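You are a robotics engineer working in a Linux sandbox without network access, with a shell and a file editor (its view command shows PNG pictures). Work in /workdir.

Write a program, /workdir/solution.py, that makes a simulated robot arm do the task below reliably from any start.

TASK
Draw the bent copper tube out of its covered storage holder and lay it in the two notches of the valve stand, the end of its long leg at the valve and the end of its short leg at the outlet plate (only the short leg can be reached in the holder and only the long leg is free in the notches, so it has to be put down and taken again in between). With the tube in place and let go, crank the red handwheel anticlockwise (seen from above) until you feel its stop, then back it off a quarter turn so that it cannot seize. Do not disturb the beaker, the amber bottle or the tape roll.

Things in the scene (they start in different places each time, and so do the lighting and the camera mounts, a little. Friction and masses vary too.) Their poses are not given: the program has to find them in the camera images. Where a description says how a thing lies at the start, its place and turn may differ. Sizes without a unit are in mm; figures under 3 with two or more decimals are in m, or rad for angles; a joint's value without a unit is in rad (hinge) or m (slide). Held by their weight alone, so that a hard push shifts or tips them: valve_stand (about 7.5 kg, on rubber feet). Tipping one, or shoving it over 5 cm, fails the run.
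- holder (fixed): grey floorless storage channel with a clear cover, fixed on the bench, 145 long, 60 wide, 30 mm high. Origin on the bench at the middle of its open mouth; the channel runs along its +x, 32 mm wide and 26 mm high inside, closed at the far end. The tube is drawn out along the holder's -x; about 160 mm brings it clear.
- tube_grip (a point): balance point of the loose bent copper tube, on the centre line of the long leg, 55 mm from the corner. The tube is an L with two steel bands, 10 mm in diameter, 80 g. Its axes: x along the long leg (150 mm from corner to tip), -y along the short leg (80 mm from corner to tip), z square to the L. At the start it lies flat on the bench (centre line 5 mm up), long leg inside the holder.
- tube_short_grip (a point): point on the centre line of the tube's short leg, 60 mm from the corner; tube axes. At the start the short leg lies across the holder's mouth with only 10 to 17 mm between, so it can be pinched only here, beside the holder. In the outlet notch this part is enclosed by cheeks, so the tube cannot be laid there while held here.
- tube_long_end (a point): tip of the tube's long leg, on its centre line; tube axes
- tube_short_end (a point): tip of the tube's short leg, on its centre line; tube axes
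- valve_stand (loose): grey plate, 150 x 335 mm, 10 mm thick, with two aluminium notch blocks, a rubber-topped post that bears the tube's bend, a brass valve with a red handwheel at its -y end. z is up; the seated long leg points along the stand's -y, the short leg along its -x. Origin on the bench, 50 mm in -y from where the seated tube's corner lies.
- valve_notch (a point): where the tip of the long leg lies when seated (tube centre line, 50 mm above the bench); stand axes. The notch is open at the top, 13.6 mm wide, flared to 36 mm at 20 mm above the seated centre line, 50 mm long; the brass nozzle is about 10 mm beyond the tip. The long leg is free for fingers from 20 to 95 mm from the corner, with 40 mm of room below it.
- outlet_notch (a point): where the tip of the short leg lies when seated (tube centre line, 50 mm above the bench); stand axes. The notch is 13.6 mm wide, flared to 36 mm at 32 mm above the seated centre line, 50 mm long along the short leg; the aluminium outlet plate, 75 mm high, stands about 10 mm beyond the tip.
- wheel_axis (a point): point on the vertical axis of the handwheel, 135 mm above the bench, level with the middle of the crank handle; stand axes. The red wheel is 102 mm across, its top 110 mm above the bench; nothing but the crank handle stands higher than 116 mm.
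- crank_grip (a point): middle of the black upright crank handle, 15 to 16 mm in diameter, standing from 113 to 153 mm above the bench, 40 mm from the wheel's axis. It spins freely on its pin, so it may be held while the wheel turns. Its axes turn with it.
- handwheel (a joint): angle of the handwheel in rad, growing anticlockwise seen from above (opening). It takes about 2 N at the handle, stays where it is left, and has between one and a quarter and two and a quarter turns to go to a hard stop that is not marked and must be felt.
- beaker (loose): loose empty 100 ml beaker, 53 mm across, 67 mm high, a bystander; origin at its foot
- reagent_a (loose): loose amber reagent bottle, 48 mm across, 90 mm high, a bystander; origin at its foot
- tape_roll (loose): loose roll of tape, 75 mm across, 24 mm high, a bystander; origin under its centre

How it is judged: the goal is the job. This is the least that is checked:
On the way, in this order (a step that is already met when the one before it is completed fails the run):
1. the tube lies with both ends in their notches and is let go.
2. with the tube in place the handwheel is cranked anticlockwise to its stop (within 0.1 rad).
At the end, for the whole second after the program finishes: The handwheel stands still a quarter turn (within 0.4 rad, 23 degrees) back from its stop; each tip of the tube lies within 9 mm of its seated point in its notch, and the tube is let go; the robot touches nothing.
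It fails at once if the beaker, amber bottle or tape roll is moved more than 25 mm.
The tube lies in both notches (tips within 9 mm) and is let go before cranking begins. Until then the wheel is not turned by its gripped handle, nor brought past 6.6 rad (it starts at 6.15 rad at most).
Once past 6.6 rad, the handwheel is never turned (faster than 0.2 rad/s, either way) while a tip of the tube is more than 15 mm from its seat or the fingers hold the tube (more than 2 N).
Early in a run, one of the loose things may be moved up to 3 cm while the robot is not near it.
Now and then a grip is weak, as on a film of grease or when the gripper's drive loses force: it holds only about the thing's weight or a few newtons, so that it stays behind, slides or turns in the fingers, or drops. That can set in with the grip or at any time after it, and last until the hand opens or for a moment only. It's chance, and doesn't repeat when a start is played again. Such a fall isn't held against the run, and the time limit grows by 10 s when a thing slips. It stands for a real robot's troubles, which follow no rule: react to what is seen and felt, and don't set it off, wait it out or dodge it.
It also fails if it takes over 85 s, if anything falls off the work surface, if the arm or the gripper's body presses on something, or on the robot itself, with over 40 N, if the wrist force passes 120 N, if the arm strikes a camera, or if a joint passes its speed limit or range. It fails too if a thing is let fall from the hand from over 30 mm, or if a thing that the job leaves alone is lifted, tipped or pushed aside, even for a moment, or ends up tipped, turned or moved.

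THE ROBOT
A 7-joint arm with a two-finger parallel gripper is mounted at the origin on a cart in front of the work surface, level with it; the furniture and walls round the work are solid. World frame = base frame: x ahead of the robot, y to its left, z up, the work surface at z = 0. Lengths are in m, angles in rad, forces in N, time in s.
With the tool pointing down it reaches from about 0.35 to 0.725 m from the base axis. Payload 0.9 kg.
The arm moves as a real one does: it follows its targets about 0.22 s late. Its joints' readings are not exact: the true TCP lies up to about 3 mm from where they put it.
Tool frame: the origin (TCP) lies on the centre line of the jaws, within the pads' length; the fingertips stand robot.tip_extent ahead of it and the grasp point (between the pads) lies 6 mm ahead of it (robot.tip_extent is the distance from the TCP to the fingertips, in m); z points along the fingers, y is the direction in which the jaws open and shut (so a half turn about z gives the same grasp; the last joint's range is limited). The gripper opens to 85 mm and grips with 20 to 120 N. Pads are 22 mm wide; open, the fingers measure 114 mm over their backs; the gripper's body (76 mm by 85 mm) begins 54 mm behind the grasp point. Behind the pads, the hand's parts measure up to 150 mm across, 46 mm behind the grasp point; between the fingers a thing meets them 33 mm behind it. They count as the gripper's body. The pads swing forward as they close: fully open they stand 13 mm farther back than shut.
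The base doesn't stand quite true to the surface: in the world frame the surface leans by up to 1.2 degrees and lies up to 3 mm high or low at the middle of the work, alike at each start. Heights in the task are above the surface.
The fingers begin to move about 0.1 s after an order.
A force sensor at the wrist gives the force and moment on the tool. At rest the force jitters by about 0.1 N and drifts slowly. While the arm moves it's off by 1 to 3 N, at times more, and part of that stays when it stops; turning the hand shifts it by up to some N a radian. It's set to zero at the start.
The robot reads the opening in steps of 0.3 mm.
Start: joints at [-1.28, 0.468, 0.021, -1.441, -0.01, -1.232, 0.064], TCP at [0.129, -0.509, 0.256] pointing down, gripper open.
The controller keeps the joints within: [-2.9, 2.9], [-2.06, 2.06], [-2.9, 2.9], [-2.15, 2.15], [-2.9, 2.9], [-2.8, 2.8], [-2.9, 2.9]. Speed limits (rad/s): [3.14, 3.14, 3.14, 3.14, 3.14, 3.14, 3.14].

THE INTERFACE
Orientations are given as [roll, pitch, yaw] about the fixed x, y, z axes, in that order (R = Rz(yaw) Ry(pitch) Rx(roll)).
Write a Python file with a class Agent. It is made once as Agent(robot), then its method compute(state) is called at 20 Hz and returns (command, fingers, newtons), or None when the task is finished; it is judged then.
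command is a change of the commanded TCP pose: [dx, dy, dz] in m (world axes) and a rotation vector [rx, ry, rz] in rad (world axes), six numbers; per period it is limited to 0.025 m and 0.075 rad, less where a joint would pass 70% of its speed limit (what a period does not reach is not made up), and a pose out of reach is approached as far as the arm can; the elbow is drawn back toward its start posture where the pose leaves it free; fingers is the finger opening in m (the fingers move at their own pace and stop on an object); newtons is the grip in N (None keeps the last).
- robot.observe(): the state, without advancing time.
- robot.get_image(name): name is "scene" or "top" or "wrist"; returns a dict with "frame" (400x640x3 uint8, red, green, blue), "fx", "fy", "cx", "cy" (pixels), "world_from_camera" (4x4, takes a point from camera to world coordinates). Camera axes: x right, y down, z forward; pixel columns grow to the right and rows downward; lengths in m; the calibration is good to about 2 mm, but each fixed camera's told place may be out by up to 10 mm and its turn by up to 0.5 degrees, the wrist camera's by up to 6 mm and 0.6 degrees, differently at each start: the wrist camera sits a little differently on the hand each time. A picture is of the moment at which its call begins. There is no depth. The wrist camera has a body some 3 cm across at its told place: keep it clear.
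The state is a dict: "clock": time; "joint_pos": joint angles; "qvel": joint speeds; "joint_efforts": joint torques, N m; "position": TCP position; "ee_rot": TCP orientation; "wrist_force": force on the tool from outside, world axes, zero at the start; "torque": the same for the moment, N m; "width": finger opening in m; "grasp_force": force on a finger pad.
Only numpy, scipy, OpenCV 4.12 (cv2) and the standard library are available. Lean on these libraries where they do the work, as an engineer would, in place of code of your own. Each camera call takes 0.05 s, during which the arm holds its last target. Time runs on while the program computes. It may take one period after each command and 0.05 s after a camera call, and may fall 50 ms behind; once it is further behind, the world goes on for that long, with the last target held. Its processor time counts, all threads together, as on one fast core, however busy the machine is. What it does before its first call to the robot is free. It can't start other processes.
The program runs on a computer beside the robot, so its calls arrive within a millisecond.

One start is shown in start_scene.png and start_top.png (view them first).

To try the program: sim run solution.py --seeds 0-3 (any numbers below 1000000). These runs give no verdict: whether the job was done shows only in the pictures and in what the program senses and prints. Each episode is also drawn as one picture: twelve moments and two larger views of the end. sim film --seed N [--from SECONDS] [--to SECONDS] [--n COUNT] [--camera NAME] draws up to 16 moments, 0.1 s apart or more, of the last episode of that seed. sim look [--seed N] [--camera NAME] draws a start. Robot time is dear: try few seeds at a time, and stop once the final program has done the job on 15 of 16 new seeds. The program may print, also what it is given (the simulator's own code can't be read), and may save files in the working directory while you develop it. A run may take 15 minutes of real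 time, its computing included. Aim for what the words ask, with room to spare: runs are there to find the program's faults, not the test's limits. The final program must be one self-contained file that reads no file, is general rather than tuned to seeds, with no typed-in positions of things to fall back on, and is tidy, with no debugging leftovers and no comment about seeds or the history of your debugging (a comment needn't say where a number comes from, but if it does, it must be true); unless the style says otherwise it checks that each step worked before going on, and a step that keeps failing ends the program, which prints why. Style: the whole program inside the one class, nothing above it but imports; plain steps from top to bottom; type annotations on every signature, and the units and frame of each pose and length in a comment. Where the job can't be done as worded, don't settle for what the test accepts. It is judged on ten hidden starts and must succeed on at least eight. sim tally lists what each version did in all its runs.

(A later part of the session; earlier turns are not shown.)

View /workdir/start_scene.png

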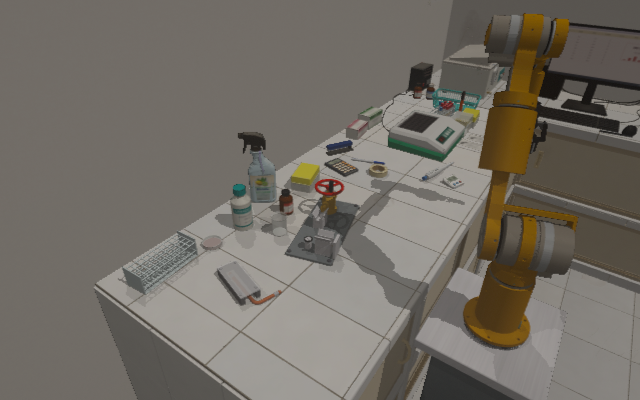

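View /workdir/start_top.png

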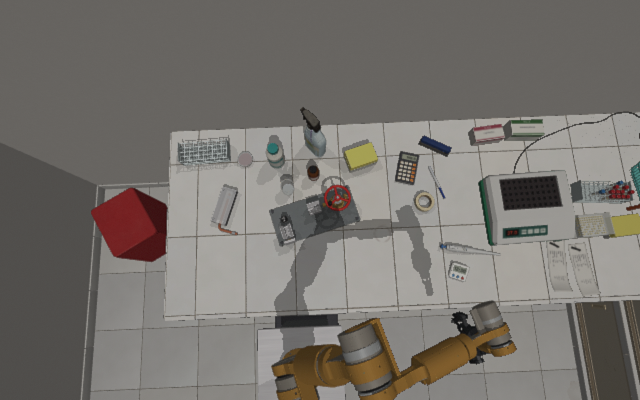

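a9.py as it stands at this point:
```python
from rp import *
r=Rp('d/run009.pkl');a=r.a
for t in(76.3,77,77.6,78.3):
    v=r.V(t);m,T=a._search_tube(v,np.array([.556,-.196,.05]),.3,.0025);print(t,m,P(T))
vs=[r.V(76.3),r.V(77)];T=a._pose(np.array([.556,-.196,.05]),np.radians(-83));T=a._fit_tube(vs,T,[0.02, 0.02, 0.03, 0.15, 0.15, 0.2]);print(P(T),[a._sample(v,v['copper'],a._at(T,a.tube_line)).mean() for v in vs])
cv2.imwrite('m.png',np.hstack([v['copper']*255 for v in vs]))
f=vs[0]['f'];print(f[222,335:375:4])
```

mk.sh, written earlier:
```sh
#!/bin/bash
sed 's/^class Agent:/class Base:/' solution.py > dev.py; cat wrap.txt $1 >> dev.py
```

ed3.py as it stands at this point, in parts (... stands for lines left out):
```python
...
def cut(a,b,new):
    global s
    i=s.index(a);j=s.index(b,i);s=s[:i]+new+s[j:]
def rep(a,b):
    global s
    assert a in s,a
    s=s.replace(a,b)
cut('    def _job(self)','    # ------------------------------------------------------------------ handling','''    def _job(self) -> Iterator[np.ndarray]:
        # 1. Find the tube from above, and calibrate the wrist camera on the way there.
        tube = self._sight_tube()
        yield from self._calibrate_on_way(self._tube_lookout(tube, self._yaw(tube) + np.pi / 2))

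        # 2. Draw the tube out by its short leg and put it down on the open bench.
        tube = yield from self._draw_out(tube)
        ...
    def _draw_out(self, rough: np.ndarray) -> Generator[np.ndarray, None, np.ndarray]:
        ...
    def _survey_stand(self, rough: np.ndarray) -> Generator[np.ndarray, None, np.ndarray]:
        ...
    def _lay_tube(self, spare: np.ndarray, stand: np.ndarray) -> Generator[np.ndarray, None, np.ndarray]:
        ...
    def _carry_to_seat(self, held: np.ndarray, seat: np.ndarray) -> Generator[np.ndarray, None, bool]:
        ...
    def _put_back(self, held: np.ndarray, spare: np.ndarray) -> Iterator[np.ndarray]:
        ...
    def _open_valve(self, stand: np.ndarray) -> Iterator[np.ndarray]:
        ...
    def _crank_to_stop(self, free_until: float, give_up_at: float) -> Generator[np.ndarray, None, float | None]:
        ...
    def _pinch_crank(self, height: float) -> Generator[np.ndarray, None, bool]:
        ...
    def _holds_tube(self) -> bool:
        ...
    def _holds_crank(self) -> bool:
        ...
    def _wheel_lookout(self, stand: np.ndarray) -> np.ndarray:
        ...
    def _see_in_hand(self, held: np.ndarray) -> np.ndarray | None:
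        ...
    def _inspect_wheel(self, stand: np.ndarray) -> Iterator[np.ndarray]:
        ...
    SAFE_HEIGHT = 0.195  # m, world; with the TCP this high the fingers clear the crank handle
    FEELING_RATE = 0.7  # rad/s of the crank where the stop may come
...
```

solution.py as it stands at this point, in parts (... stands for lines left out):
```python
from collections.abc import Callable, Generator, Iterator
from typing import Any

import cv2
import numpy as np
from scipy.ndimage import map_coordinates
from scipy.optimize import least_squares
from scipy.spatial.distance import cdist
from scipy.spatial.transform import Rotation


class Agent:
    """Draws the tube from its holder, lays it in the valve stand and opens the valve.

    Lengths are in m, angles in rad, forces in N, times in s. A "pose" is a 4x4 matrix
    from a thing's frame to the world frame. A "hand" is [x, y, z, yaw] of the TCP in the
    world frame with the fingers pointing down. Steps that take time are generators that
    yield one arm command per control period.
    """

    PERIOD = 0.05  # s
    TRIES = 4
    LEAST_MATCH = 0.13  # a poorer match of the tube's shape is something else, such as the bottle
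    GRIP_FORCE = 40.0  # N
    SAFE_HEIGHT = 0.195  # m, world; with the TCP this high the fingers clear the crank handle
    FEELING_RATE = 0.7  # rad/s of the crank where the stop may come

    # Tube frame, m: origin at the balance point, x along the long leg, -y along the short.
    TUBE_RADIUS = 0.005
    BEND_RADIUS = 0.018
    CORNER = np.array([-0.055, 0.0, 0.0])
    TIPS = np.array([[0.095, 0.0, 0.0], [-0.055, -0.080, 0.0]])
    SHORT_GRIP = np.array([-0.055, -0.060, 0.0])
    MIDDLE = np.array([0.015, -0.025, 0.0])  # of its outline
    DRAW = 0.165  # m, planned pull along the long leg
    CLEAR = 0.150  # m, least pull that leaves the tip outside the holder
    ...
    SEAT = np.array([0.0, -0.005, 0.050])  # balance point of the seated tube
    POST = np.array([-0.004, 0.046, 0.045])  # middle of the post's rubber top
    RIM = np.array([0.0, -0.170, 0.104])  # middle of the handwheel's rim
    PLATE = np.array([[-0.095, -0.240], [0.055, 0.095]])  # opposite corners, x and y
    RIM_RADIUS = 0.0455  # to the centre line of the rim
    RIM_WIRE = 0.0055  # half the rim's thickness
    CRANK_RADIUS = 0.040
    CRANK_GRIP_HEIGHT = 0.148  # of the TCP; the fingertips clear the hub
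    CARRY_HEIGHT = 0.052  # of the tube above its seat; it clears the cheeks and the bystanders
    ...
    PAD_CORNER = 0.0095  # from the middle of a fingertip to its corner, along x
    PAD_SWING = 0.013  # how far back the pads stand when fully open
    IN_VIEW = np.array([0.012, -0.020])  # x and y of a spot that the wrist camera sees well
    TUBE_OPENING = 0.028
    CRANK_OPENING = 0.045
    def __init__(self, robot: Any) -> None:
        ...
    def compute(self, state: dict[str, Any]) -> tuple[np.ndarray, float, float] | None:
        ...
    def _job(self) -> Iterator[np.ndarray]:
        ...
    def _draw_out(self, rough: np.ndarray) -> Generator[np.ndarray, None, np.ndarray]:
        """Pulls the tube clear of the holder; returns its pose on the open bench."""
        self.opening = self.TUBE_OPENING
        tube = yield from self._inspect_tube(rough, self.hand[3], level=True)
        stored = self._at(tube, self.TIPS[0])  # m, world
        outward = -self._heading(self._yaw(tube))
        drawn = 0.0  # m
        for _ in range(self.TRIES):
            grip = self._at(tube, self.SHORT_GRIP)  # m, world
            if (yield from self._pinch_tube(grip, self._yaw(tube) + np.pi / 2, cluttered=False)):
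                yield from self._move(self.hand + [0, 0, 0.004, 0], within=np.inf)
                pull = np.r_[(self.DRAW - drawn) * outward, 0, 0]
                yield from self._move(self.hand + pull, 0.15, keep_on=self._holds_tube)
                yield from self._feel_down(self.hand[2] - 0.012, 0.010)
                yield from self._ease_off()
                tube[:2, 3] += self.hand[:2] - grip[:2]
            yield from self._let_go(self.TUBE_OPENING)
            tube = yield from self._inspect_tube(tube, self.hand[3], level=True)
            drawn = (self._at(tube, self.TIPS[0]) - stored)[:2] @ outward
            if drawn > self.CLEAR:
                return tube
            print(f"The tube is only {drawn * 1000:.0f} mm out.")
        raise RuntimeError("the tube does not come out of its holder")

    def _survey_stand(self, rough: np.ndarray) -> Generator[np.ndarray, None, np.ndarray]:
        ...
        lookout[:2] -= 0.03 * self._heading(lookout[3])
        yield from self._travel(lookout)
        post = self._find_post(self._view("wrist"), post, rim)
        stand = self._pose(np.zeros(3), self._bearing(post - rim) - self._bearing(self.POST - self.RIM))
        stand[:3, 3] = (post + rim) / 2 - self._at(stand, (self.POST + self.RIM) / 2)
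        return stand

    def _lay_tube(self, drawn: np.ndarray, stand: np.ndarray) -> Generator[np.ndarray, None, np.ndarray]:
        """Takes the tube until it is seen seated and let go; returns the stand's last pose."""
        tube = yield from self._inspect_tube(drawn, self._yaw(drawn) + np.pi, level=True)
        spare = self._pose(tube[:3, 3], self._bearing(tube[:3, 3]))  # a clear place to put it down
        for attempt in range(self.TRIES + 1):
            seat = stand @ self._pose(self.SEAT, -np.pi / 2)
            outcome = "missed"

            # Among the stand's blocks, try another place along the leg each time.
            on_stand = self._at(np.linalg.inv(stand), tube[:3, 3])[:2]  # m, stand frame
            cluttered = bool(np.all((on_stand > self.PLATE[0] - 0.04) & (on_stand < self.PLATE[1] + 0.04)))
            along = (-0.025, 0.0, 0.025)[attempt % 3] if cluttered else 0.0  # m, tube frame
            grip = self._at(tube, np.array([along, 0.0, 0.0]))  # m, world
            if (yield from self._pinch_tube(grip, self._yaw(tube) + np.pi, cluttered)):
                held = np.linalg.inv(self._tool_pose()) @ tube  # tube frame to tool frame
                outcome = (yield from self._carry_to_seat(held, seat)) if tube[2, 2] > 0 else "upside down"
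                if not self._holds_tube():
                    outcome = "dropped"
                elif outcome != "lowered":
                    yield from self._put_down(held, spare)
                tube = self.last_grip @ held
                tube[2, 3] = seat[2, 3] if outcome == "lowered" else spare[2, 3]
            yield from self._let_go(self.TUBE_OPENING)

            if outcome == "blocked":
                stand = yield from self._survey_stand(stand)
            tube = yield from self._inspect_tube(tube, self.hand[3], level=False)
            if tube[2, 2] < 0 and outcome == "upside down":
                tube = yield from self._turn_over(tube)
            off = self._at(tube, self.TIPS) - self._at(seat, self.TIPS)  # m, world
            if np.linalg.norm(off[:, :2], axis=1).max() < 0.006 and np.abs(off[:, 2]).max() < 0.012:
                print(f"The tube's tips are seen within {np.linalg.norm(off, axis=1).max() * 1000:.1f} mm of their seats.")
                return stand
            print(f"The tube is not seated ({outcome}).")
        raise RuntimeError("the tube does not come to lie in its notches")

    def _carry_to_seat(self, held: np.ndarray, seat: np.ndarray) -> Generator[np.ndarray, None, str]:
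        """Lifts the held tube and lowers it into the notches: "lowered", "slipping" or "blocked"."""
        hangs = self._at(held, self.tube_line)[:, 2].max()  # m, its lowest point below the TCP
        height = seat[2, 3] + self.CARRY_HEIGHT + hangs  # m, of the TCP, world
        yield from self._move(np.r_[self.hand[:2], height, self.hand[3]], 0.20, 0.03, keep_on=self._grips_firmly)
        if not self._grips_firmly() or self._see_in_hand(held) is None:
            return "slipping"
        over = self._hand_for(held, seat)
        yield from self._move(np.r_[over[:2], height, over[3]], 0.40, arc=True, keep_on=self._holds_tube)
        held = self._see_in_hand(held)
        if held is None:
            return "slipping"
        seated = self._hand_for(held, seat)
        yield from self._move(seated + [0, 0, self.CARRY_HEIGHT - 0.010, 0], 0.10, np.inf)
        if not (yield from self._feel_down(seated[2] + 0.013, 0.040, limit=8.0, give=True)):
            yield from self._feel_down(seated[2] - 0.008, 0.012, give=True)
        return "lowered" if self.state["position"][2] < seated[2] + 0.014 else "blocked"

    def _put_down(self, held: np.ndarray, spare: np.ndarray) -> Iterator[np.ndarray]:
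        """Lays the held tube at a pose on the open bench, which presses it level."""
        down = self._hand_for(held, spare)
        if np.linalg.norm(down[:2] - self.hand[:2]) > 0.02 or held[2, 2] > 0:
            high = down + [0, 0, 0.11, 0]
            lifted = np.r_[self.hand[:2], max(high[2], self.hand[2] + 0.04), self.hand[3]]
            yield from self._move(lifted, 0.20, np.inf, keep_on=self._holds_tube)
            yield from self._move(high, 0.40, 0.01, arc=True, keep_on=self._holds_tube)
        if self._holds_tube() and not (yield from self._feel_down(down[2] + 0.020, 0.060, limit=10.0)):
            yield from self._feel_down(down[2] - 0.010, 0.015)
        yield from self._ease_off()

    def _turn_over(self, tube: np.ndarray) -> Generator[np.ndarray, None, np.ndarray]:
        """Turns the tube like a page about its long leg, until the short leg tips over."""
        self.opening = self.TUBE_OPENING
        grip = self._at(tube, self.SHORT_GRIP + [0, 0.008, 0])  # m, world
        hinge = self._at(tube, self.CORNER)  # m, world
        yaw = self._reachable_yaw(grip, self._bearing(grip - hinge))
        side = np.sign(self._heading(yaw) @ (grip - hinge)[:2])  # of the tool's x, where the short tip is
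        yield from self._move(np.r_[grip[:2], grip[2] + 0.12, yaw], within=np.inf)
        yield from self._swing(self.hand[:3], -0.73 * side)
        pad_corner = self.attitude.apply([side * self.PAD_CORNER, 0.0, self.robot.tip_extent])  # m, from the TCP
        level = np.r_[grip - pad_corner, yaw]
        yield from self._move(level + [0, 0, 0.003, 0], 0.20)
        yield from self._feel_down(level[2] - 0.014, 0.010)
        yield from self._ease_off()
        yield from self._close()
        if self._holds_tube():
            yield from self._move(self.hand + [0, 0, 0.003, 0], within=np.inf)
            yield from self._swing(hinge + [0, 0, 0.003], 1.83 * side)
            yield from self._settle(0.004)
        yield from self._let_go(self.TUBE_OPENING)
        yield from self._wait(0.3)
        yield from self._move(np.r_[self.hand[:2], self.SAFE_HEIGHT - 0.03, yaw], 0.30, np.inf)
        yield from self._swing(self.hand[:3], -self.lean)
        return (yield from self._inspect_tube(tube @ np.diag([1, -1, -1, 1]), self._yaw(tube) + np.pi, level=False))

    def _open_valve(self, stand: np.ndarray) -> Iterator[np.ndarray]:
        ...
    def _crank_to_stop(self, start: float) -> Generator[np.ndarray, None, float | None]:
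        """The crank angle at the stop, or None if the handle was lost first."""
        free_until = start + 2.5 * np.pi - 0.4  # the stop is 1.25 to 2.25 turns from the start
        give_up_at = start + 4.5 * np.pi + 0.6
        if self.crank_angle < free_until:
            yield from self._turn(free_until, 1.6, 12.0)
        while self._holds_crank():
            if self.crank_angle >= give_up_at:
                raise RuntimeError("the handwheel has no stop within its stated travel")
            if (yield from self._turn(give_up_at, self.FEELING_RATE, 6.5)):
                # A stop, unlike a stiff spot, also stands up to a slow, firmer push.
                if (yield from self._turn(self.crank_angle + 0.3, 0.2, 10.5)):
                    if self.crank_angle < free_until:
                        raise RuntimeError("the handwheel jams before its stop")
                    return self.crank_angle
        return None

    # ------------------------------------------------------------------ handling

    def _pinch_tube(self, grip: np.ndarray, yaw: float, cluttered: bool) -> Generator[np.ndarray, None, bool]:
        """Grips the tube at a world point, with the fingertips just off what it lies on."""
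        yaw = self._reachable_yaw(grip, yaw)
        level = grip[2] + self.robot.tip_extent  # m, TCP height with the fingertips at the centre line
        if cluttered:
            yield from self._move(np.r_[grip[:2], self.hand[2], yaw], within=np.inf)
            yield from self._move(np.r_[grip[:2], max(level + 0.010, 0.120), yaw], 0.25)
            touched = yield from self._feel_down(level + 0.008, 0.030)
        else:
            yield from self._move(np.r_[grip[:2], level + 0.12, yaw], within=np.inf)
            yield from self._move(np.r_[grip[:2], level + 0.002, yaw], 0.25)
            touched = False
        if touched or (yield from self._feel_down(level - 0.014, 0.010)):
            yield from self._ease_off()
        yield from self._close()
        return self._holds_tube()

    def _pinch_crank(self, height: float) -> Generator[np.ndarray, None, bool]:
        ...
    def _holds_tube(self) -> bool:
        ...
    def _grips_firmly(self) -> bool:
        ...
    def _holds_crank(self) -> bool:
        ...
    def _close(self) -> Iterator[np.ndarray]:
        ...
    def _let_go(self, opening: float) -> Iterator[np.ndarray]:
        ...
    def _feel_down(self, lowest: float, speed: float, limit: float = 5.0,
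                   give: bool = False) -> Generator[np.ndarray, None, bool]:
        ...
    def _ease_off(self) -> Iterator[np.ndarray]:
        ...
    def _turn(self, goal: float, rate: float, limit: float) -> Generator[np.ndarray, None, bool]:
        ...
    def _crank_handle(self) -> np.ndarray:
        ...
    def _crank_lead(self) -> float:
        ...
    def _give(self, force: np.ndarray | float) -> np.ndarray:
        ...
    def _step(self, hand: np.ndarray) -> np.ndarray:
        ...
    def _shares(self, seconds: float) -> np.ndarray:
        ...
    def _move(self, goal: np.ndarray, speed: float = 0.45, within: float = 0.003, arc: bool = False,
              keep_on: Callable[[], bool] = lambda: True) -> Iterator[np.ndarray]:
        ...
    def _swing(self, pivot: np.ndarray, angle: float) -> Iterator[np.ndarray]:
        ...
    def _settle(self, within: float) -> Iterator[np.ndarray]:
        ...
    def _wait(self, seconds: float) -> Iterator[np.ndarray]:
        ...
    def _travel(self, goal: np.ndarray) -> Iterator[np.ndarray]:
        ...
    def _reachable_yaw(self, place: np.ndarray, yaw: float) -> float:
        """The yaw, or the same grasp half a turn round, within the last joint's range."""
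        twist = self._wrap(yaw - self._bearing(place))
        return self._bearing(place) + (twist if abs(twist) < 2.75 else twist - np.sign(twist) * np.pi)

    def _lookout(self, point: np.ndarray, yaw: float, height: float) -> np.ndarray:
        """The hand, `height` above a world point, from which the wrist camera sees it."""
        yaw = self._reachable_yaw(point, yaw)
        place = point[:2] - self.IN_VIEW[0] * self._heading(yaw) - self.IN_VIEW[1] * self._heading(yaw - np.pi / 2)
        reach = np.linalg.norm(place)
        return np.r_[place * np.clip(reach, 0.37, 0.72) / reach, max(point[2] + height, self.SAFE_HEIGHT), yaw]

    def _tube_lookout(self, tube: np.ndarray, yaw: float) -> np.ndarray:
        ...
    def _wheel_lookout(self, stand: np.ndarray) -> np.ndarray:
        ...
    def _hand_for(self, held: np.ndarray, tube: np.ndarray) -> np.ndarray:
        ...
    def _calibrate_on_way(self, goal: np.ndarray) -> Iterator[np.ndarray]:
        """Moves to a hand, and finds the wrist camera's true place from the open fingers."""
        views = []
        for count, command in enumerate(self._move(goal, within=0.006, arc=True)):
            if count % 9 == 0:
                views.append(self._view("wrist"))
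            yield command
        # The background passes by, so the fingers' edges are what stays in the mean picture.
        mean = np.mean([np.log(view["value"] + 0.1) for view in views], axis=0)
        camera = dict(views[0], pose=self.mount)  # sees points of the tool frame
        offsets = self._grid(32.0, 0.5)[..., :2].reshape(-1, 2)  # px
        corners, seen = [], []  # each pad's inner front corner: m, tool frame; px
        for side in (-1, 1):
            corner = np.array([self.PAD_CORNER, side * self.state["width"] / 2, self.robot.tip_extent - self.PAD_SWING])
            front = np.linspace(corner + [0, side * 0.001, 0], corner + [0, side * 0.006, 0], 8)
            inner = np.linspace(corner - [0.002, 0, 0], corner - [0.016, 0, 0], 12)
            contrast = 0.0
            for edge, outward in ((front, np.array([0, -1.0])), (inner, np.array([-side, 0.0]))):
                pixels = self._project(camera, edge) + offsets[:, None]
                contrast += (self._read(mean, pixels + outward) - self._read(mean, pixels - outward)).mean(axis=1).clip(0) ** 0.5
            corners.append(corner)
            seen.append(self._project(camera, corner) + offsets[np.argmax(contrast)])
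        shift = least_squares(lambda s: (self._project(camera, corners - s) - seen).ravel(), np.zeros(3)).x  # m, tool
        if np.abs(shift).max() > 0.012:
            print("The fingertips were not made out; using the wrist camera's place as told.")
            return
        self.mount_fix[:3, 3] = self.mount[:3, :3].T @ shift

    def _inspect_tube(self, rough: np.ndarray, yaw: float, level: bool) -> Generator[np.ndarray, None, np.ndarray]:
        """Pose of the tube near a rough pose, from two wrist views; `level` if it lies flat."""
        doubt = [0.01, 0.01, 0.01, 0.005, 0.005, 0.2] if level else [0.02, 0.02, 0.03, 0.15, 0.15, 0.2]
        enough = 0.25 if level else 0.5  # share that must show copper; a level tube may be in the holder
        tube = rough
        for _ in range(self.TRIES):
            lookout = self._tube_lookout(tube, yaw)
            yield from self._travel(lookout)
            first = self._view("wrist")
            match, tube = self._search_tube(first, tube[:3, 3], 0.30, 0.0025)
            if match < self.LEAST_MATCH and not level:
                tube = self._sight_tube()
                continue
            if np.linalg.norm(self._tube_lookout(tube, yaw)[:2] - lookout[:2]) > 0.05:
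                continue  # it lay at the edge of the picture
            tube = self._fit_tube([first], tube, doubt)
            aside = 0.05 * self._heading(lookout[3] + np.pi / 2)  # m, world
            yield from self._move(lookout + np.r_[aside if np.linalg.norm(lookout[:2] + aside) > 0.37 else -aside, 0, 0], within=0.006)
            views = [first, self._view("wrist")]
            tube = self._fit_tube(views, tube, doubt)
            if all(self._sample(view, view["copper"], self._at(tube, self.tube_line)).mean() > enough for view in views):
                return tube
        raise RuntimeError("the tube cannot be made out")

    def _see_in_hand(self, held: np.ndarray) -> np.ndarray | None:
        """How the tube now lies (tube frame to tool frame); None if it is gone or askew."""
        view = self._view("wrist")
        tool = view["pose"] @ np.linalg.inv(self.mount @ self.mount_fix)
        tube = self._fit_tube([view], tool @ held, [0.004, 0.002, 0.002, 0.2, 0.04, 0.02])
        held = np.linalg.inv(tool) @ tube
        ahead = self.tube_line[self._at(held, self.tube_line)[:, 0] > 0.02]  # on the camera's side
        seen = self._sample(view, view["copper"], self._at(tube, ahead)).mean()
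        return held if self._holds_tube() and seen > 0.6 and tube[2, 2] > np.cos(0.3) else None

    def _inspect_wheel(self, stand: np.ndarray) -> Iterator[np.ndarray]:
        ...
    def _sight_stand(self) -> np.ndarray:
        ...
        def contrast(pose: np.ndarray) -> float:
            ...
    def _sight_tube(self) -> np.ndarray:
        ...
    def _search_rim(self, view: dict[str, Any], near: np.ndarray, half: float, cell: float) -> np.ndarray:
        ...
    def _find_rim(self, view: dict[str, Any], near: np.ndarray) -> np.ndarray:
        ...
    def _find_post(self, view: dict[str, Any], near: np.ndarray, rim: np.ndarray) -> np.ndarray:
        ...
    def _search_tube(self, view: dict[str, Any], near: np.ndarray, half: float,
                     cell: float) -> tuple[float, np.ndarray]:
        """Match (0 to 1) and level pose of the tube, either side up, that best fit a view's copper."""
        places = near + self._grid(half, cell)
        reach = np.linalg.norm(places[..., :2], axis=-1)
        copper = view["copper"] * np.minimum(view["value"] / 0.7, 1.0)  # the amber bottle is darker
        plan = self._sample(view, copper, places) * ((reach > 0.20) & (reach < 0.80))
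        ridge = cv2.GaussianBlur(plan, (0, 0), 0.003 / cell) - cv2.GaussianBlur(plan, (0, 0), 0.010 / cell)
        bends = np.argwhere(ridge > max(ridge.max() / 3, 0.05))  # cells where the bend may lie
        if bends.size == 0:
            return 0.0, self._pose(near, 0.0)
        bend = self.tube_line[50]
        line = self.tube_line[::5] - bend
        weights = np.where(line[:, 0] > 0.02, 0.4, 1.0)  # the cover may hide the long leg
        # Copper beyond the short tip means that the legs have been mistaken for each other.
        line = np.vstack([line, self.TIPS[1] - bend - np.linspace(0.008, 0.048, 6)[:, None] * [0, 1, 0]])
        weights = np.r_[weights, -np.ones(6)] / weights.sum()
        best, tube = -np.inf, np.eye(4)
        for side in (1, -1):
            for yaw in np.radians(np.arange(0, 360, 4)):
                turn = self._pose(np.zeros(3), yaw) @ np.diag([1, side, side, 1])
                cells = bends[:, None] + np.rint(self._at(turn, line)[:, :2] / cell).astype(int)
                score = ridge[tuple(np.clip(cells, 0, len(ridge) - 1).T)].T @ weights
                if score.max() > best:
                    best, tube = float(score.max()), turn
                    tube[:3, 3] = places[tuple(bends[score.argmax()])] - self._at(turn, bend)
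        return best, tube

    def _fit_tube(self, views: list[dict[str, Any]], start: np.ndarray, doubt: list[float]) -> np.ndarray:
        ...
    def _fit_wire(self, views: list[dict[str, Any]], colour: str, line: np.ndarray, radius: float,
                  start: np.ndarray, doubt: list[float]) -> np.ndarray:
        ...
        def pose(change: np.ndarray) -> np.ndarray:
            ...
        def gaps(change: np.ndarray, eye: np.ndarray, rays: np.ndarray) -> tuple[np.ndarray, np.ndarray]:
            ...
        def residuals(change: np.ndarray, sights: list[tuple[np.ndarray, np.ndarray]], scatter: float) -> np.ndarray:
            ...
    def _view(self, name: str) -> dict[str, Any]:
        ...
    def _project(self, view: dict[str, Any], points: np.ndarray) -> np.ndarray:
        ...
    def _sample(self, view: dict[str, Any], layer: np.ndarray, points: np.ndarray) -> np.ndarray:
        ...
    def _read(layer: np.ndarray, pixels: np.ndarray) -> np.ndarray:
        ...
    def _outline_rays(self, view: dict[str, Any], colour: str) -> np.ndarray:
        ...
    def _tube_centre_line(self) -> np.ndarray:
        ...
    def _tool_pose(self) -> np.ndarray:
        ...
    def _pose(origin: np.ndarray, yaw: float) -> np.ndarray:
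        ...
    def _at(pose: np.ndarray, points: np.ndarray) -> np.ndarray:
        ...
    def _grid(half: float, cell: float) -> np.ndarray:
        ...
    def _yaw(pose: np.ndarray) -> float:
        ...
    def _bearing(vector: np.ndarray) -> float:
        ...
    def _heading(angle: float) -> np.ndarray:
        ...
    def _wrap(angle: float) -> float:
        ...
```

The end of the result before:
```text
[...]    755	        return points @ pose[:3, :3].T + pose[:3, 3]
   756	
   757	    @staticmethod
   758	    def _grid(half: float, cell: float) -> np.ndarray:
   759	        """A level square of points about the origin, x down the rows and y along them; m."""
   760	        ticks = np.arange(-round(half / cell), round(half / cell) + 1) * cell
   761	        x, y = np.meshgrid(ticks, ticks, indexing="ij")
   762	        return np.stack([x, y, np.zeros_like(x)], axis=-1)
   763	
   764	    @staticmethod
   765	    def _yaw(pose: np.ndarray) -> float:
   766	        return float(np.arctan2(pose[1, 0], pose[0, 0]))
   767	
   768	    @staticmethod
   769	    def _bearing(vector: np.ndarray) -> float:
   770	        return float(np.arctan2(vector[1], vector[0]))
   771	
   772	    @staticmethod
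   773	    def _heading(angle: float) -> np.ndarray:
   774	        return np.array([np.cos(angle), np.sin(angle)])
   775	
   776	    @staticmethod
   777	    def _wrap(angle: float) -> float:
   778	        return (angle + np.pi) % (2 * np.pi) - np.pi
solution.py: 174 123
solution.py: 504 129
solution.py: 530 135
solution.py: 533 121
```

```bash
cd /workdir; cat > ed13.py <<'E'
exec(open('ed3.py').read().split("cut('    def _job")[0])
rep("from scipy.spatial.distance import cdist\n","")
cut('    def _lay_tube(','    def _carry_to_seat(','''    def _lay_tube(self, drawn: np.ndarray, stand: np.ndarray) -> Generator[np.ndarray, None, np.ndarray]:
        """Takes the tube until it is seen seated and let go; returns the stand's last pose."""
        tube = yield from self._inspect_tube(drawn, self._yaw(drawn) + np.pi, level=True)
        spare = self._pose(tube[:3, 3], self._bearing(tube[:3, 3]))  # world pose, clear for putting it down
        misses = 0
        for attempt in range(self.TRIES + 1):
            seat = stand @ self._pose(self.SEAT, -np.pi / 2)  # world pose of the seated tube
            upright = tube[2, 2] > 0
            along = (0.0, -0.025, 0.025)[misses % 3]  # m, tube frame; a blocked place is not tried twice running
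            grip = self._at(tube, np.array([along, 0.0, 0.0]))  # m, world

            # Held the right way up, the tube has its bend on the camera's side.
            if (yield from self._pinch_tube(grip, self._yaw(tube) + np.pi * upright, careful=attempt > 0)):
                held = np.linalg.inv(self._tool_pose()) @ tube  # tube frame to tool frame
                outcome = (yield from self._carry_to_seat(held, seat)) if upright else "upside down"
                if not self._holds_tube():
                    outcome = "dropped"
                elif outcome != "lowered":
                    yield from self._put_down(held, spare)
                tube = self.last_grip @ held
                tube[2, 3] = seat[2, 3] if outcome == "lowered" else spare[2, 3]
                misses = 0
            else:
                outcome = "missed"
                misses += 1
            yield from self._let_go(self.TUBE_OPENING)

            if outcome == "blocked":
                stand = yield from self._survey_stand(stand)
            tube = yield from self._inspect_tube(tube, self.hand[3], level=False)
            if outcome == "upside down" and tube[2, 2] < 0:
                tube = yield from self._turn_over(tube)
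            off = self._at(tube, self.TIPS) - self._at(seat, self.TIPS)  # m, world
            aside = np.linalg.norm(off[:, :2], axis=1).max()  # m
            if aside < 0.005 and np.all((off[:, 2] > -0.015) & (off[:, 2] < 0.008)):
                print(f"The tube lies in its notches; its tips are seen at most {aside * 1000:.1f} mm to the side.")
                return stand
            print(f"The tube is not seated yet ({outcome}).")
        raise RuntimeError("the tube does not come to lie in its notches")

''')
s=s.replace('cluttered=False','careful=False').replace('cluttered: bool','careful: bool').replace('if cluttered:','if careful:')
rep('''        """Grips the tube at a world point, with the fingertips just off what it lies on."""''','''        """Grips the tube at a world point, with the fingertips just off what it lies on.

        If `careful`, the hand feels its way down from above the notch blocks.
        """''')
rep('''        down = self._hand_for(held, spare)
        if np.linalg.norm(down[:2] - self.hand[:2]) > 0.02 or held[2, 2] > 0:
''','''        down = self._hand_for(held, spare)
        if abs(down[3] - self._bearing(down)) > self.MOST_TWIST:
            down[3] = self._bearing(down) + np.copysign(self.MOST_TWIST, self.hand[3] - self._bearing(self.hand))
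        upside_down = held[2, 2] > 0
        if upside_down or np.linalg.norm(down[:2] - self.hand[:2]) > 0.02:
''')
rep("abs(twist) < 2.75 else","abs(twist) <= self.MOST_TWIST else")
rep('''    FEELING_RATE''','''    MOST_TWIST = 2.75  # rad between the hand's yaw and its bearing; within the last joint's range
    FEELING_RATE''')
rep('''        self.opening = self.TUBE_OPENING
        grip = self._at(tube, self.SHORT_GRIP + [0, 0.008, 0])''','''        start_lean, page_turn = np.radians([42, 105])
        grip = self._at(tube, self.SHORT_GRIP + [0, 0.008, 0])''')
rep("-0.73 * side","-start_lean * side");rep("1.83 * side","page_turn * side")
rep('''        pad_corner = self.attitude.apply([side * self.PAD_CORNER, 0.0, self.robot.tip_extent])  # m, from the TCP
        level = np.r_[grip - pad_corner, yaw]
''','''        pad_corner = np.array([side * self.PAD_CORNER, 0.0, self.robot.tip_extent])  # m, tool frame
        level = np.r_[grip - self.attitude.apply(pad_corner), yaw]  # hand with that corner at the centre line
''')
rep('''                contrast += (self._read(mean, pixels + outward) - self._read(mean, pixels - outward)).mean(axis=1).clip(0) ** 0.5
''','''                step = self._read(mean, pixels + outward) - self._read(mean, pixels - outward)
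                contrast += np.sqrt(step.mean(axis=1).clip(0))
''')
rep('''        corners, seen = [], []  # each pad's inner front corner: m, tool frame; px
''','''        reach = self.robot.tip_extent - self.PAD_SWING  # m, tool frame
        corners, seen = [], []  # each pad's inner front corner: m, tool frame; px
''')
rep("side * self.state[\"width\"] / 2, self.robot.tip_extent - self.PAD_SWING])","side * self.state[\"width\"] / 2, reach])")
rep('''            yield from self._move(lookout + np.r_[aside if np.linalg.norm(lookout[:2] + aside) > 0.37 else -aside, 0, 0], within=0.006)
''','''            if np.linalg.norm(lookout[:2] + aside) < self.REACH[0]:
                aside = -aside
            yield from self._move(lookout + np.r_[aside, 0, 0], within=0.006)
''')
rep("np.clip(reach, 0.37, 0.72)","np.clip(reach, *self.REACH)")
rep('''    MOST_TWIST = ''','''    REACH = (0.37, 0.72)  # m from the base axis, for lookouts
    MOST_TWIST = ''')
rep('''            if all(self._sample(view, view["copper"], self._at(tube, self.tube_line)).mean() > enough for view in views):
''','''            line = self._at(tube, self.tube_line)  # m, world
            if all(self._sample(view, view["copper"], line).mean() > enough for view in views):
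''')
rep('''        doubt = [0.01, 0.01, 0.01, 0.005, 0.005, 0.2] if level else [0.02, 0.02, 0.03, 0.15, 0.15, 0.2]
''','''        doubt = [0.01, 0.01, 0.01, 0.005, 0.005, 0.2] if level else [0.02, 0.02, 0.03, 0.15, 0.15, 0.2]  # m, rad
''')
rep('''        bend = self.tube_line[50]
        line = self.tube_line[::5] - bend
''','''        bend = self.tube_line[np.linalg.norm(self.tube_line - self.CORNER, axis=1).argmin()]  # m, tube frame
        line = self.tube_line[::5] - bend  # m, tube axes
''')
rep('''                pull = np.r_[(self.DRAW - drawn) * outward, 0, 0]
''','''                pull = np.r_[(self.DRAW - drawn) * outward, 0, 0]  # m, world
''')
rep('''        tool = view["pose"] @ np.linalg.inv(self.mount @ self.mount_fix)
''','''        tool = view["pose"] @ np.linalg.inv(self.mount @ self.mount_fix)  # world pose when the picture was taken
''')
rep('''    from a thing's frame to the world frame. A "hand" is [x, y, z, yaw] of the TCP in the
    world frame with the fingers pointing down. Steps that take time are generators that
    yield one arm command per control period.''','''    from a thing's frame to the world frame: so are `tube`, `stand` and `rough` throughout.
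    A "hand" is [x, y, z, yaw] of the TCP in the world frame with the fingers pointing down;
    so is every goal of a move. Steps that take time are generators that yield one arm
    command per control period.''')
open('solution.py','w').write(s)
E
python3 ed13.py; awk 'length>120{print FNR" "length}' solution.py; python3 a9.py 2>&1 | sed -n 2,3p; sim run solution.py --seeds 100-103
```

```text
76.3 0.35843016475511674 [  0.5559  -0.1969   0.05     0.       0.     -84.    ]
77 0.3457448947309378 [  0.5559  -0.1969   0.05     0.       0.     -84.    ]
seed 100: ran (47.3 s)
  peaks (forces smoothed over 0.04 s; joint_speed as a share of its limit): {'wrist_N': 19.62, 'joint_speed': 0.28}
  printed:
    The tube lies in its notches; its tips are seen at most 1.9 mm to the side.
    The stop came after 1.69 turns; the wheel is seen 91 degrees back from it.
    Done: the tube is seated and the valve stands a quarter turn from its stop.
seed 101: ran (50.88 s, 0.08 s of it while the program computed)
  peaks (forces smoothed over 0.04 s; joint_speed as a share of its limit): {'wrist_N': 20.7, 'joint_speed': 0.54}
  printed:
    The tube lies in its notches; its tips are seen at most 2.1 mm to the side.
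    The stop came after 1.81 turns; the wheel is seen 89 degrees back from it.
    Done: the tube is seated and the valve stands a quarter turn from its stop.
seed 102: ran (46.72 s, 0.07 s of it while the program computed)
  peaks (forces smoothed over 0.04 s; joint_speed as a share of its limit): {'wrist_N': 29.62, 'joint_speed': 0.27}
  printed:
    The tube lies in its notches; its tips are seen at most 2.6 mm to the side.
    The stop came after 1.58 turns; the wheel is seen 91 degrees back from it.
    Done: the tube is seated and the valve stands a quarter turn from its stop.
seed 103: ran (47.9 s)
  peaks (forces smoothed over 0.04 s; joint_speed as a share of its limit): {'wrist_N': 19.83, 'joint_speed': 0.34}
  printed:
    The tube lies in its notches; its tips are seen at most 2.1 mm to the side.
    The stop came after 1.84 turns; the wheel is seen 89 degrees back from it.
    Done: the tube is seated and the valve stands a quarter turn from its stop.
seed 100 drawn, picture: /workdir/pics/film_17_100.png
seed 101 drawn, picture: /workdir/pics/film_17_101.png
seed 102 drawn, picture: /workdir/pics/film_17_102.png
seed 103 drawn, picture: /workdir/pics/film_17_103.png
4 run
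```

View /workdir/pics/film_17_102.png

```bash
cd /workdir; sim run solution.py --seeds 104-109
```

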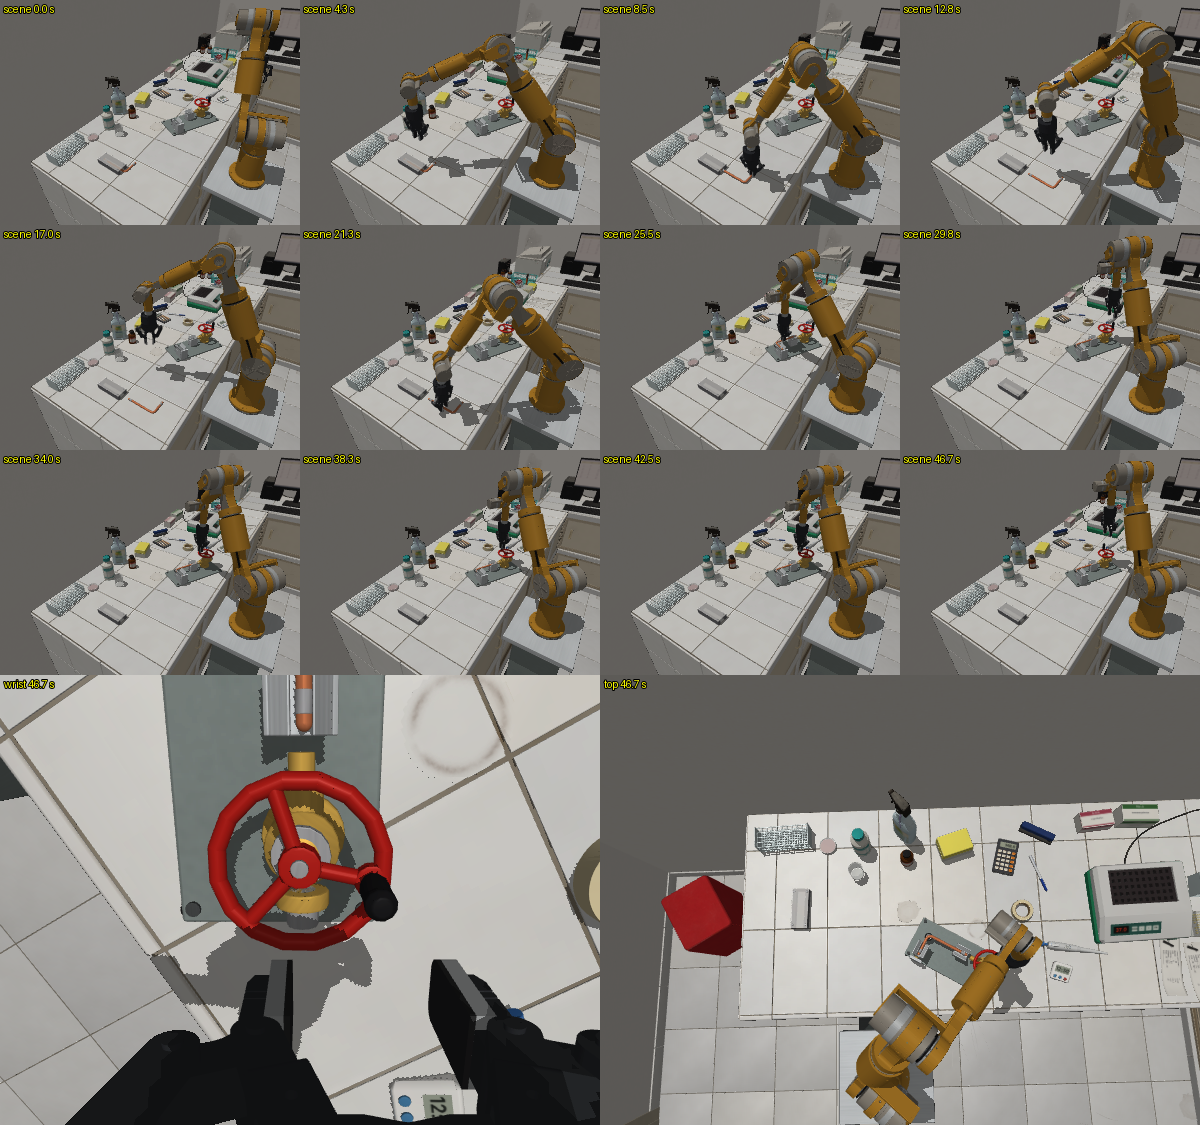

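```text
seed 104: ran (46.53 s, 0.08 s of it while the program computed)
  peaks (forces smoothed over 0.04 s; joint_speed as a share of its limit): {'wrist_N': 23.7, 'joint_speed': 0.27}
  printed:
    The tube lies in its notches; its tips are seen at most 2.6 mm to the side.
    The stop came after 1.60 turns; the wheel is seen 93 degrees back from it.
    Done: the tube is seated and the valve stands a quarter turn from its stop.
seed 105: ran (49.05 s)
  peaks (forces smoothed over 0.04 s; joint_speed as a share of its limit): {'wrist_N': 20.33, 'joint_speed': 0.29}
  printed:
    The tube lies in its notches; its tips are seen at most 1.4 mm to the side.
    The stop came after 2.01 turns; the wheel is seen 89 degrees back from it.
    Done: the tube is seated and the valve stands a quarter turn from its stop.
seed 106: ran (46.4 s)
  peaks (forces smoothed over 0.04 s; joint_speed as a share of its limit): {'wrist_N': 16.74, 'joint_speed': 0.5}
  printed:
    The tube lies in its notches; its tips are seen at most 0.7 mm to the side.
    The stop came after 1.45 turns; the wheel is seen 92 degrees back from it.
    Done: the tube is seated and the valve stands a quarter turn from its stop.
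seed 107: ran (50.5 s)
  peaks (forces smoothed over 0.04 s; joint_speed as a share of its limit): {'wrist_N': 25.0, 'joint_speed': 0.31}
  printed:
    The tube lies in its notches; its tips are seen at most 1.3 mm to the side.
    The stop came after 2.13 turns; the wheel is seen 89 degrees back from it.
    Done: the tube is seated and the valve stands a quarter turn from its stop.
seed 108: ran (49.55 s)
  peaks (forces smoothed over 0.04 s; joint_speed as a share of its limit): {'wrist_N': 23.61, 'joint_speed': 0.29}
  printed:
    The tube lies in its notches; its tips are seen at most 1.7 mm to the side.
    The stop came after 1.86 turns; the wheel is seen 90 degrees back from it.
    Done: the tube is seated and the valve stands a quarter turn from its stop.
seed 109: ran (47.85 s)
  peaks (forces smoothed over 0.04 s; joint_speed as a share of its limit): {'wrist_N': 22.03, 'joint_speed': 0.31}
  printed:
    The tube lies in its notches; its tips are seen at most 2.1 mm to the side.
    The stop came after 1.67 turns; the wheel is seen 91 degrees back from it.
    Done: the tube is seated and the valve stands a quarter turn from its stop.
seed 104 drawn, picture: /workdir/pics/film_23_104.png
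seed 105 drawn, picture: /workdir/pics/film_23_105.png
seed 106 drawn, picture: /workdir/pics/film_23_106.png
seed 107 drawn, picture: /workdir/pics/film_23_107.png
seed 108 drawn, picture: /workdir/pics/film_23_108.png
seed 109 drawn, picture: /workdir/pics/film_23_109.png
6 run
```

```bash
cd /workdir; sim run solution.py --seeds 110-115; python3 - <<'E'
import cv2,numpy as np,glob
c=[]
for s in range(100,116):
    f=glob.glob(f'pics/film_*_{s}.png')[0];im=cv2.imread(f)
    a=cv2.resize(im[675:1000,130:480],(215,200),interpolation=cv2.INTER_AREA);b=cv2.resize(im[790:1020,770:1080],(270,200),interpolation=cv2.INTER_AREA)
    o=np.hstack([a,b]);cv2.putText(o,str(s),(3,18),0,.6,(0,255,255),2);c.append(o)
cv2.imwrite('m.png',np.vstack([np.hstack(c[i:i+4]) for i in range(0,16,4)]))
c=[]
for s in range(100,116):
    im=cv2.imread(glob.glob(f'pics/film_*_{s}.png')[0]);a=im[450:675,900:1200][60:170,70:230];b=im[225:450,0:300][60:170,70:230]
    c.append(cv2.resize(np.hstack([b,a]),None,fx=1.5,fy=1.5))
cv2.imwrite('m2.png',np.vstack([np.hstack(c[i:i+4]) for i in range(0,16,4)]))
E
```

View /workdir/m.png

View /workdir/m2.png

```text
seed 110: ran (51.25 s)
  peaks (forces smoothed over 0.04 s; joint_speed as a share of its limit): {'wrist_N': 19.64, 'joint_speed': 0.45}
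  printed:
    The tube lies in its notches; its tips are seen at most 2.0 mm to the side.
    The stop came after 2.10 turns; the wheel is seen 90 degrees back from it.
    Done: the tube is seated and the valve stands a quarter turn from its stop.
seed 111: ran (50.25 s)
  peaks (forces smoothed over 0.04 s; joint_speed as a share of its limit): {'wrist_N': 20.21, 'joint_speed': 0.29}
  printed:
    The tube lies in its notches; its tips are seen at most 2.2 mm to the side.
    The stop came after 2.09 turns; the wheel is seen 90 degrees back from it.
    Done: the tube is seated and the valve stands a quarter turn from its stop.
seed 112: ran (44.7 s)
  peaks (forces smoothed over 0.04 s; joint_speed as a share of its limit): {'wrist_N': 21.56, 'joint_speed': 0.28}
  printed:
    The tube lies in its notches; its tips are seen at most 1.8 mm to the side.
    The stop came after 1.45 turns; the wheel is seen 94 degrees back from it.
    Done: the tube is seated and the valve stands a quarter turn from its stop.
seed 113: ran (49.05 s)
  peaks (forces smoothed over 0.04 s; joint_speed as a share of its limit): {'wrist_N': 19.41, 'joint_speed': 0.28}
  printed:
    The tube lies in its notches; its tips are seen at most 4.4 mm to the side.
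    The stop came after 1.95 turns; the wheel is seen 91 degrees back from it.
    Done: the tube is seated and the valve stands a quarter turn from its stop.
seed 114: ran (46.7 s)
  peaks (forces smoothed over 0.04 s; joint_speed as a share of its limit): {'wrist_N': 18.82, 'joint_speed': 0.35}
  printed:
    The tube lies in its notches; its tips are seen at most 1.5 mm to the side.
    The stop came after 1.75 turns; the wheel is seen 91 degrees back from it.
    Done: the tube is seated and the valve stands a quarter turn from its stop.
seed 115: ran (49.3 s)
  peaks (forces smoothed over 0.04 s; joint_speed as a share of its limit): {'wrist_N': 25.22, 'joint_speed': 0.5}
  printed:
    The tube lies in its notches; its tips are seen at most 2.8 mm to the side.
    The stop came after 1.82 turns; the wheel is seen 94 degrees back from it.
    Done: the tube is seated and the valve stands a quarter turn from its stop.
seed 110 drawn, picture: /workdir/pics/film_29_110.png
seed 111 drawn, picture: /workdir/pics/film_29_111.png
seed 112 drawn, picture: /workdir/pics/film_29_112.png
seed 113 drawn, picture: /workdir/pics/film_29_113.png
seed 114 drawn, picture: /workdir/pics/film_29_114.png
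seed 115 drawn, picture: /workdir/pics/film_29_115.png
6 run
```

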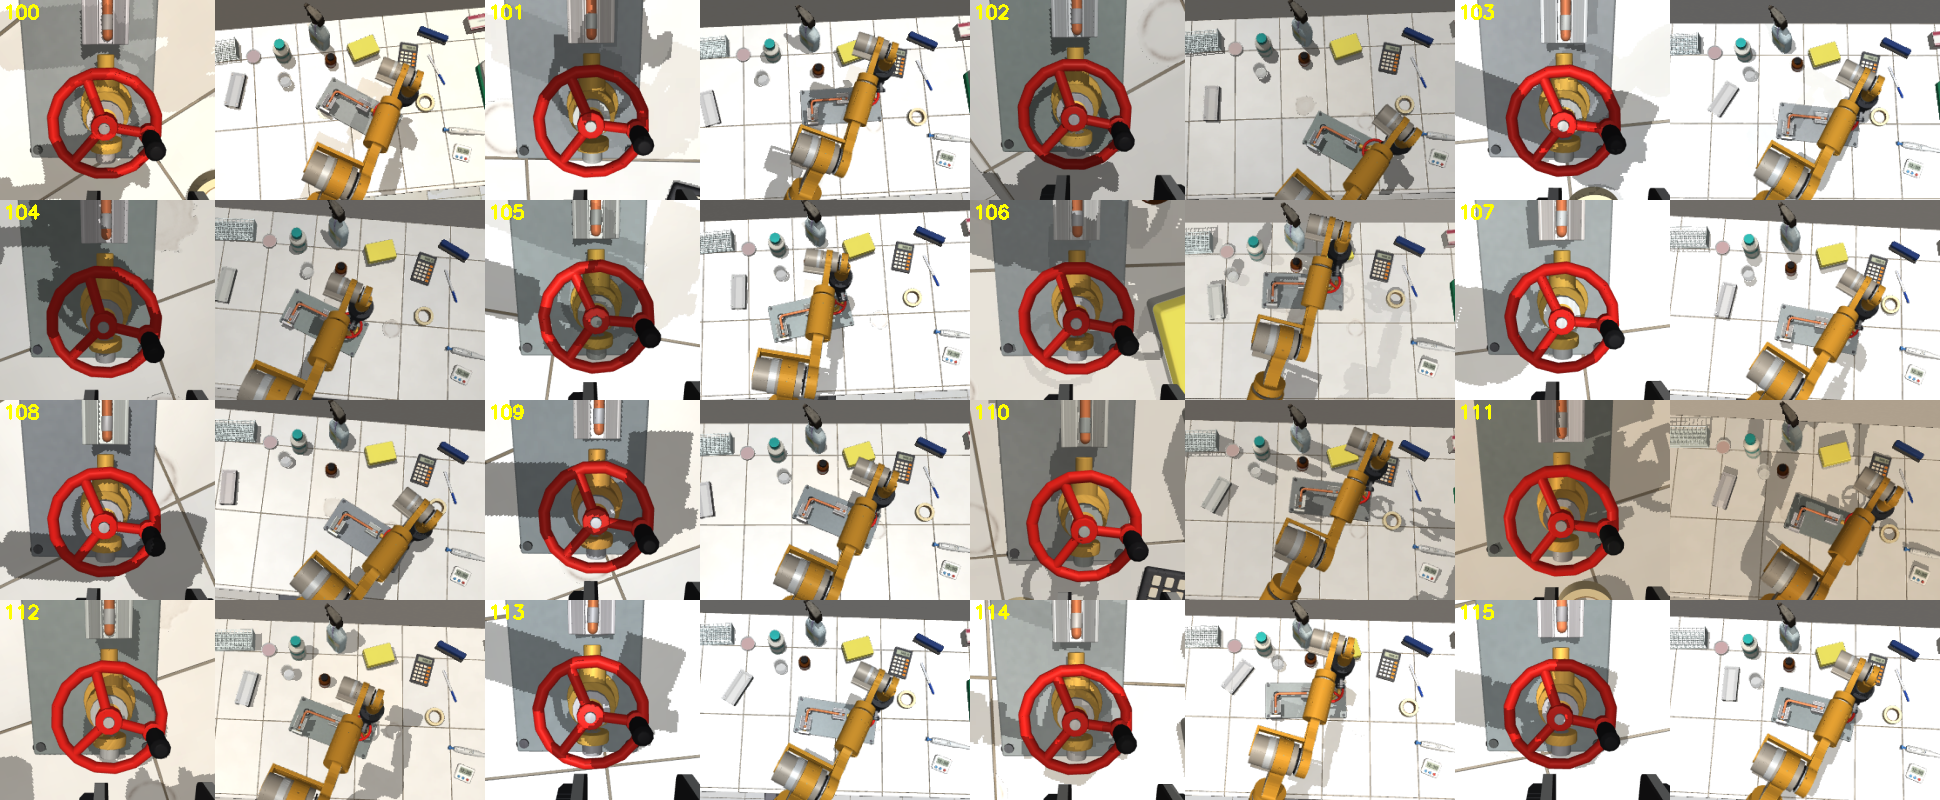

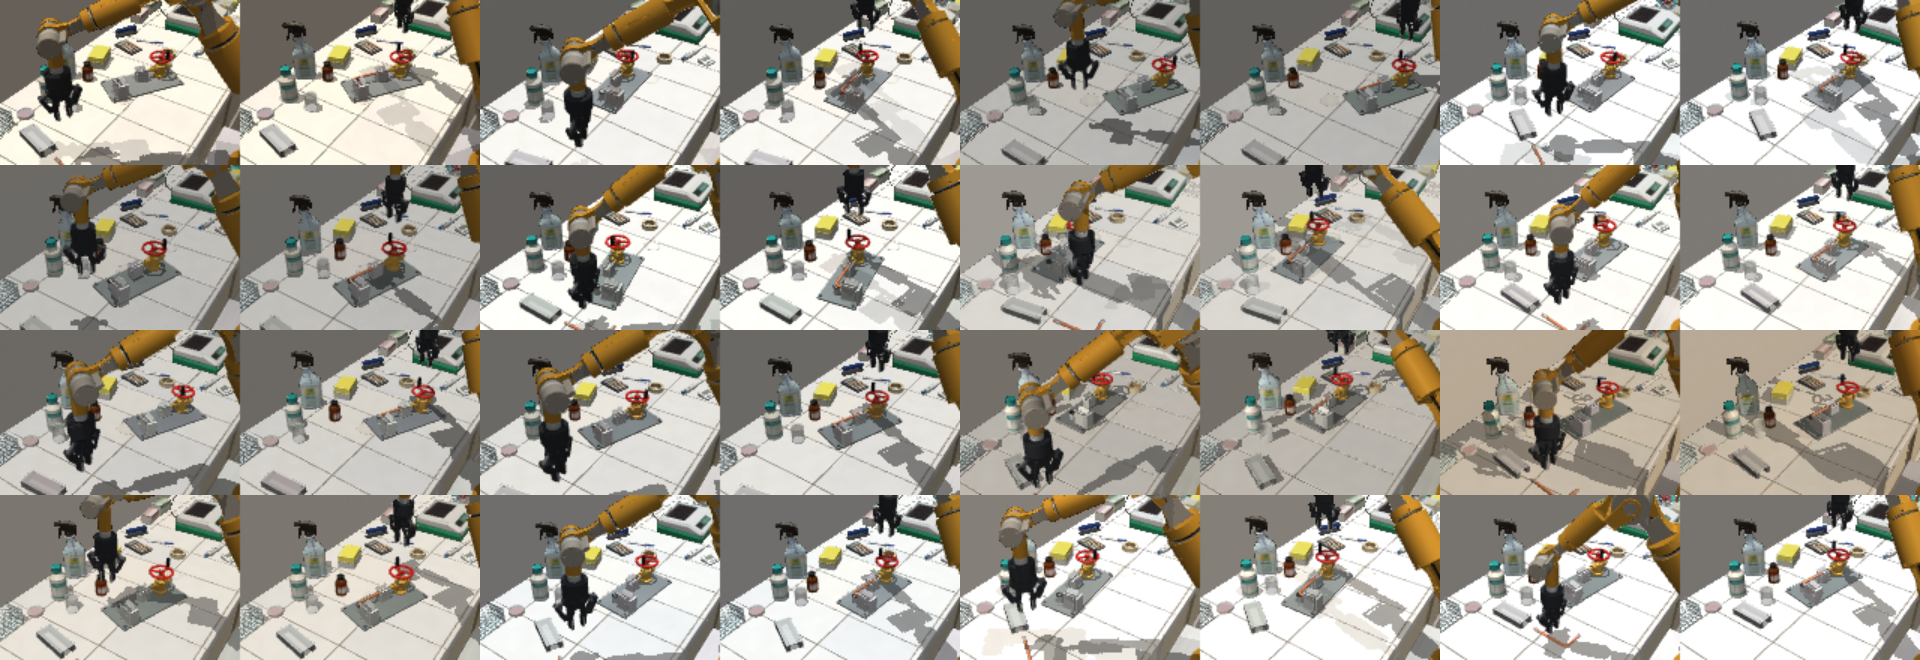

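```bash
cd /workdir; cat > stub.py <<'E'
import numpy as np
from scipy.spatial.transform import Rotation as Rot
from solution import Agent
class R:
    tip_extent=.025
    st=dict(position=np.array([.45,.25,.2]),ee_rot=np.array([np.pi,0,1.]),wrist_force=np.zeros(3),width=.028,grasp_force=0.)
    def observe(s): return s.st
    def get_image(s,n): return dict(world_from_camera=np.eye(4))
a=Agent(R());stand=a._pose(np.array([.55,-.1,0]),.1);seat=stand@a._pose(a.SEAT,-np.pi/2)
flat=a._pose(np.array([.42,.3,.005]),-.2);flip=np.diag([1,-1,-1,1]);away=a._pose(np.array([.5,.1,.005]),-.9)
seq=iter([flat,flat,away@flip,a._pose(flat[:3,3],.62)@flip,a._pose(flat[:3,3],.62),flat,seat])
def insp(*x,**k):
    t=next(seq).copy();yield from a._travel(a._tube_lookout(t,x[1]));return t
def surv(s): yield np.zeros(6);return s
a._inspect_tube=insp;a._survey_stand=surv;n=[0]
def see(h): n[0]+=1;return None if n[0] in(1,3,5) else h
a._see_in_hand=see;a.steps=a._lay_tube(flat,stand);st=dict(R.st);k=0;tw=0;mx=np.zeros(2)
while (c:=a.compute(st)) is not None:
    k+=1;mx=np.maximum(mx,[np.linalg.norm(c[0][:3]),np.linalg.norm(c[0][3:])]);tw=max(tw,abs(a.hand[3]-a._bearing(a.hand)))
    st=dict(position=st['position']+c[0][:3],ee_rot=(Rot.from_rotvec(c[0][3:])*Rot.from_euler('xyz',st['ee_rot'])).as_euler('xyz'),wrist_force=np.zeros(3),width=max(c[1],.008),grasp_force=41.*(c[1]==0))
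print(k/20,'s; largest step',mx,'largest twist',tw)
E
python3 stub.py; sim tally | tail -15; mkdir -p dev_files; mv a*.py ed*.py probe*.py off*.py rp.py show.py plot.py pk.py stub.py dev.py h.txt hook.tmpl wrap.txt mk.sh m.png m2.png d dev_files/; ls
```

```text
The tube is not seated yet (slipping).
The tube is not seated yet (slipping).
The tube is not seated yet (upside down).
The tube is not seated yet (slipping).
The tube lies in its notches; its tips are seen at most 0.0 mm to the side.
Done: the tube is seated and the valve stands a quarter turn from its stop.
81.55 s; largest step [0.01959497 0.06981317] largest twist 2.75
version 1, probe0.py: 1 runs, on seeds 1; peak wrist force 0 N, highest fall 0 mm, largest shift of a thing to be left alone 0 mm
version 2, probe1.py: 1 runs, on seeds 1; peak wrist force 24 N, highest fall 0 mm, largest shift of a thing to be left alone 0 mm
version 3, dev.py: 1 runs, on seeds 1; peak wrist force 23 N, highest fall 0 mm, largest shift of a thing to be left alone 0 mm
version 4, dev.py: 3 runs, on seeds 15,22-23; peak wrist force 40 N, highest fall 72 mm, largest shift of a thing to be left alone 0 mm
version 5, dev.py: 3 runs, on seeds 14,20,22; peak wrist force 21 N, highest fall 0 mm, largest shift of a thing to be left alone 0 mm
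version 6, dev.py: 1 runs, on seeds 25; peak wrist force 16 N, highest fall 81 mm, largest shift of a thing to be left alone 0 mm
version 7, dev.py: 1 runs, on seeds 25; peak wrist force 20 N, highest fall 64 mm, largest shift of a thing to be left alone 0 mm
version 8, dev.py: 1 runs, on seeds 20; peak wrist force 22 N, highest fall 0 mm, largest shift of a thing to be left alone 0 mm
version 9, dev.py: 1 runs, on seeds 31; peak wrist force 24 N, highest fall 71 mm, largest shift of a thing to be left alone 0 mm
version 10, solution.py as it stands: 16 runs, on seeds 100-115; peak wrist force 30 N, highest fall 0 mm, largest shift of a thing to be left alone 0 mm
dev_files
pics
solution.py
start_scene.png
start_top.png
```

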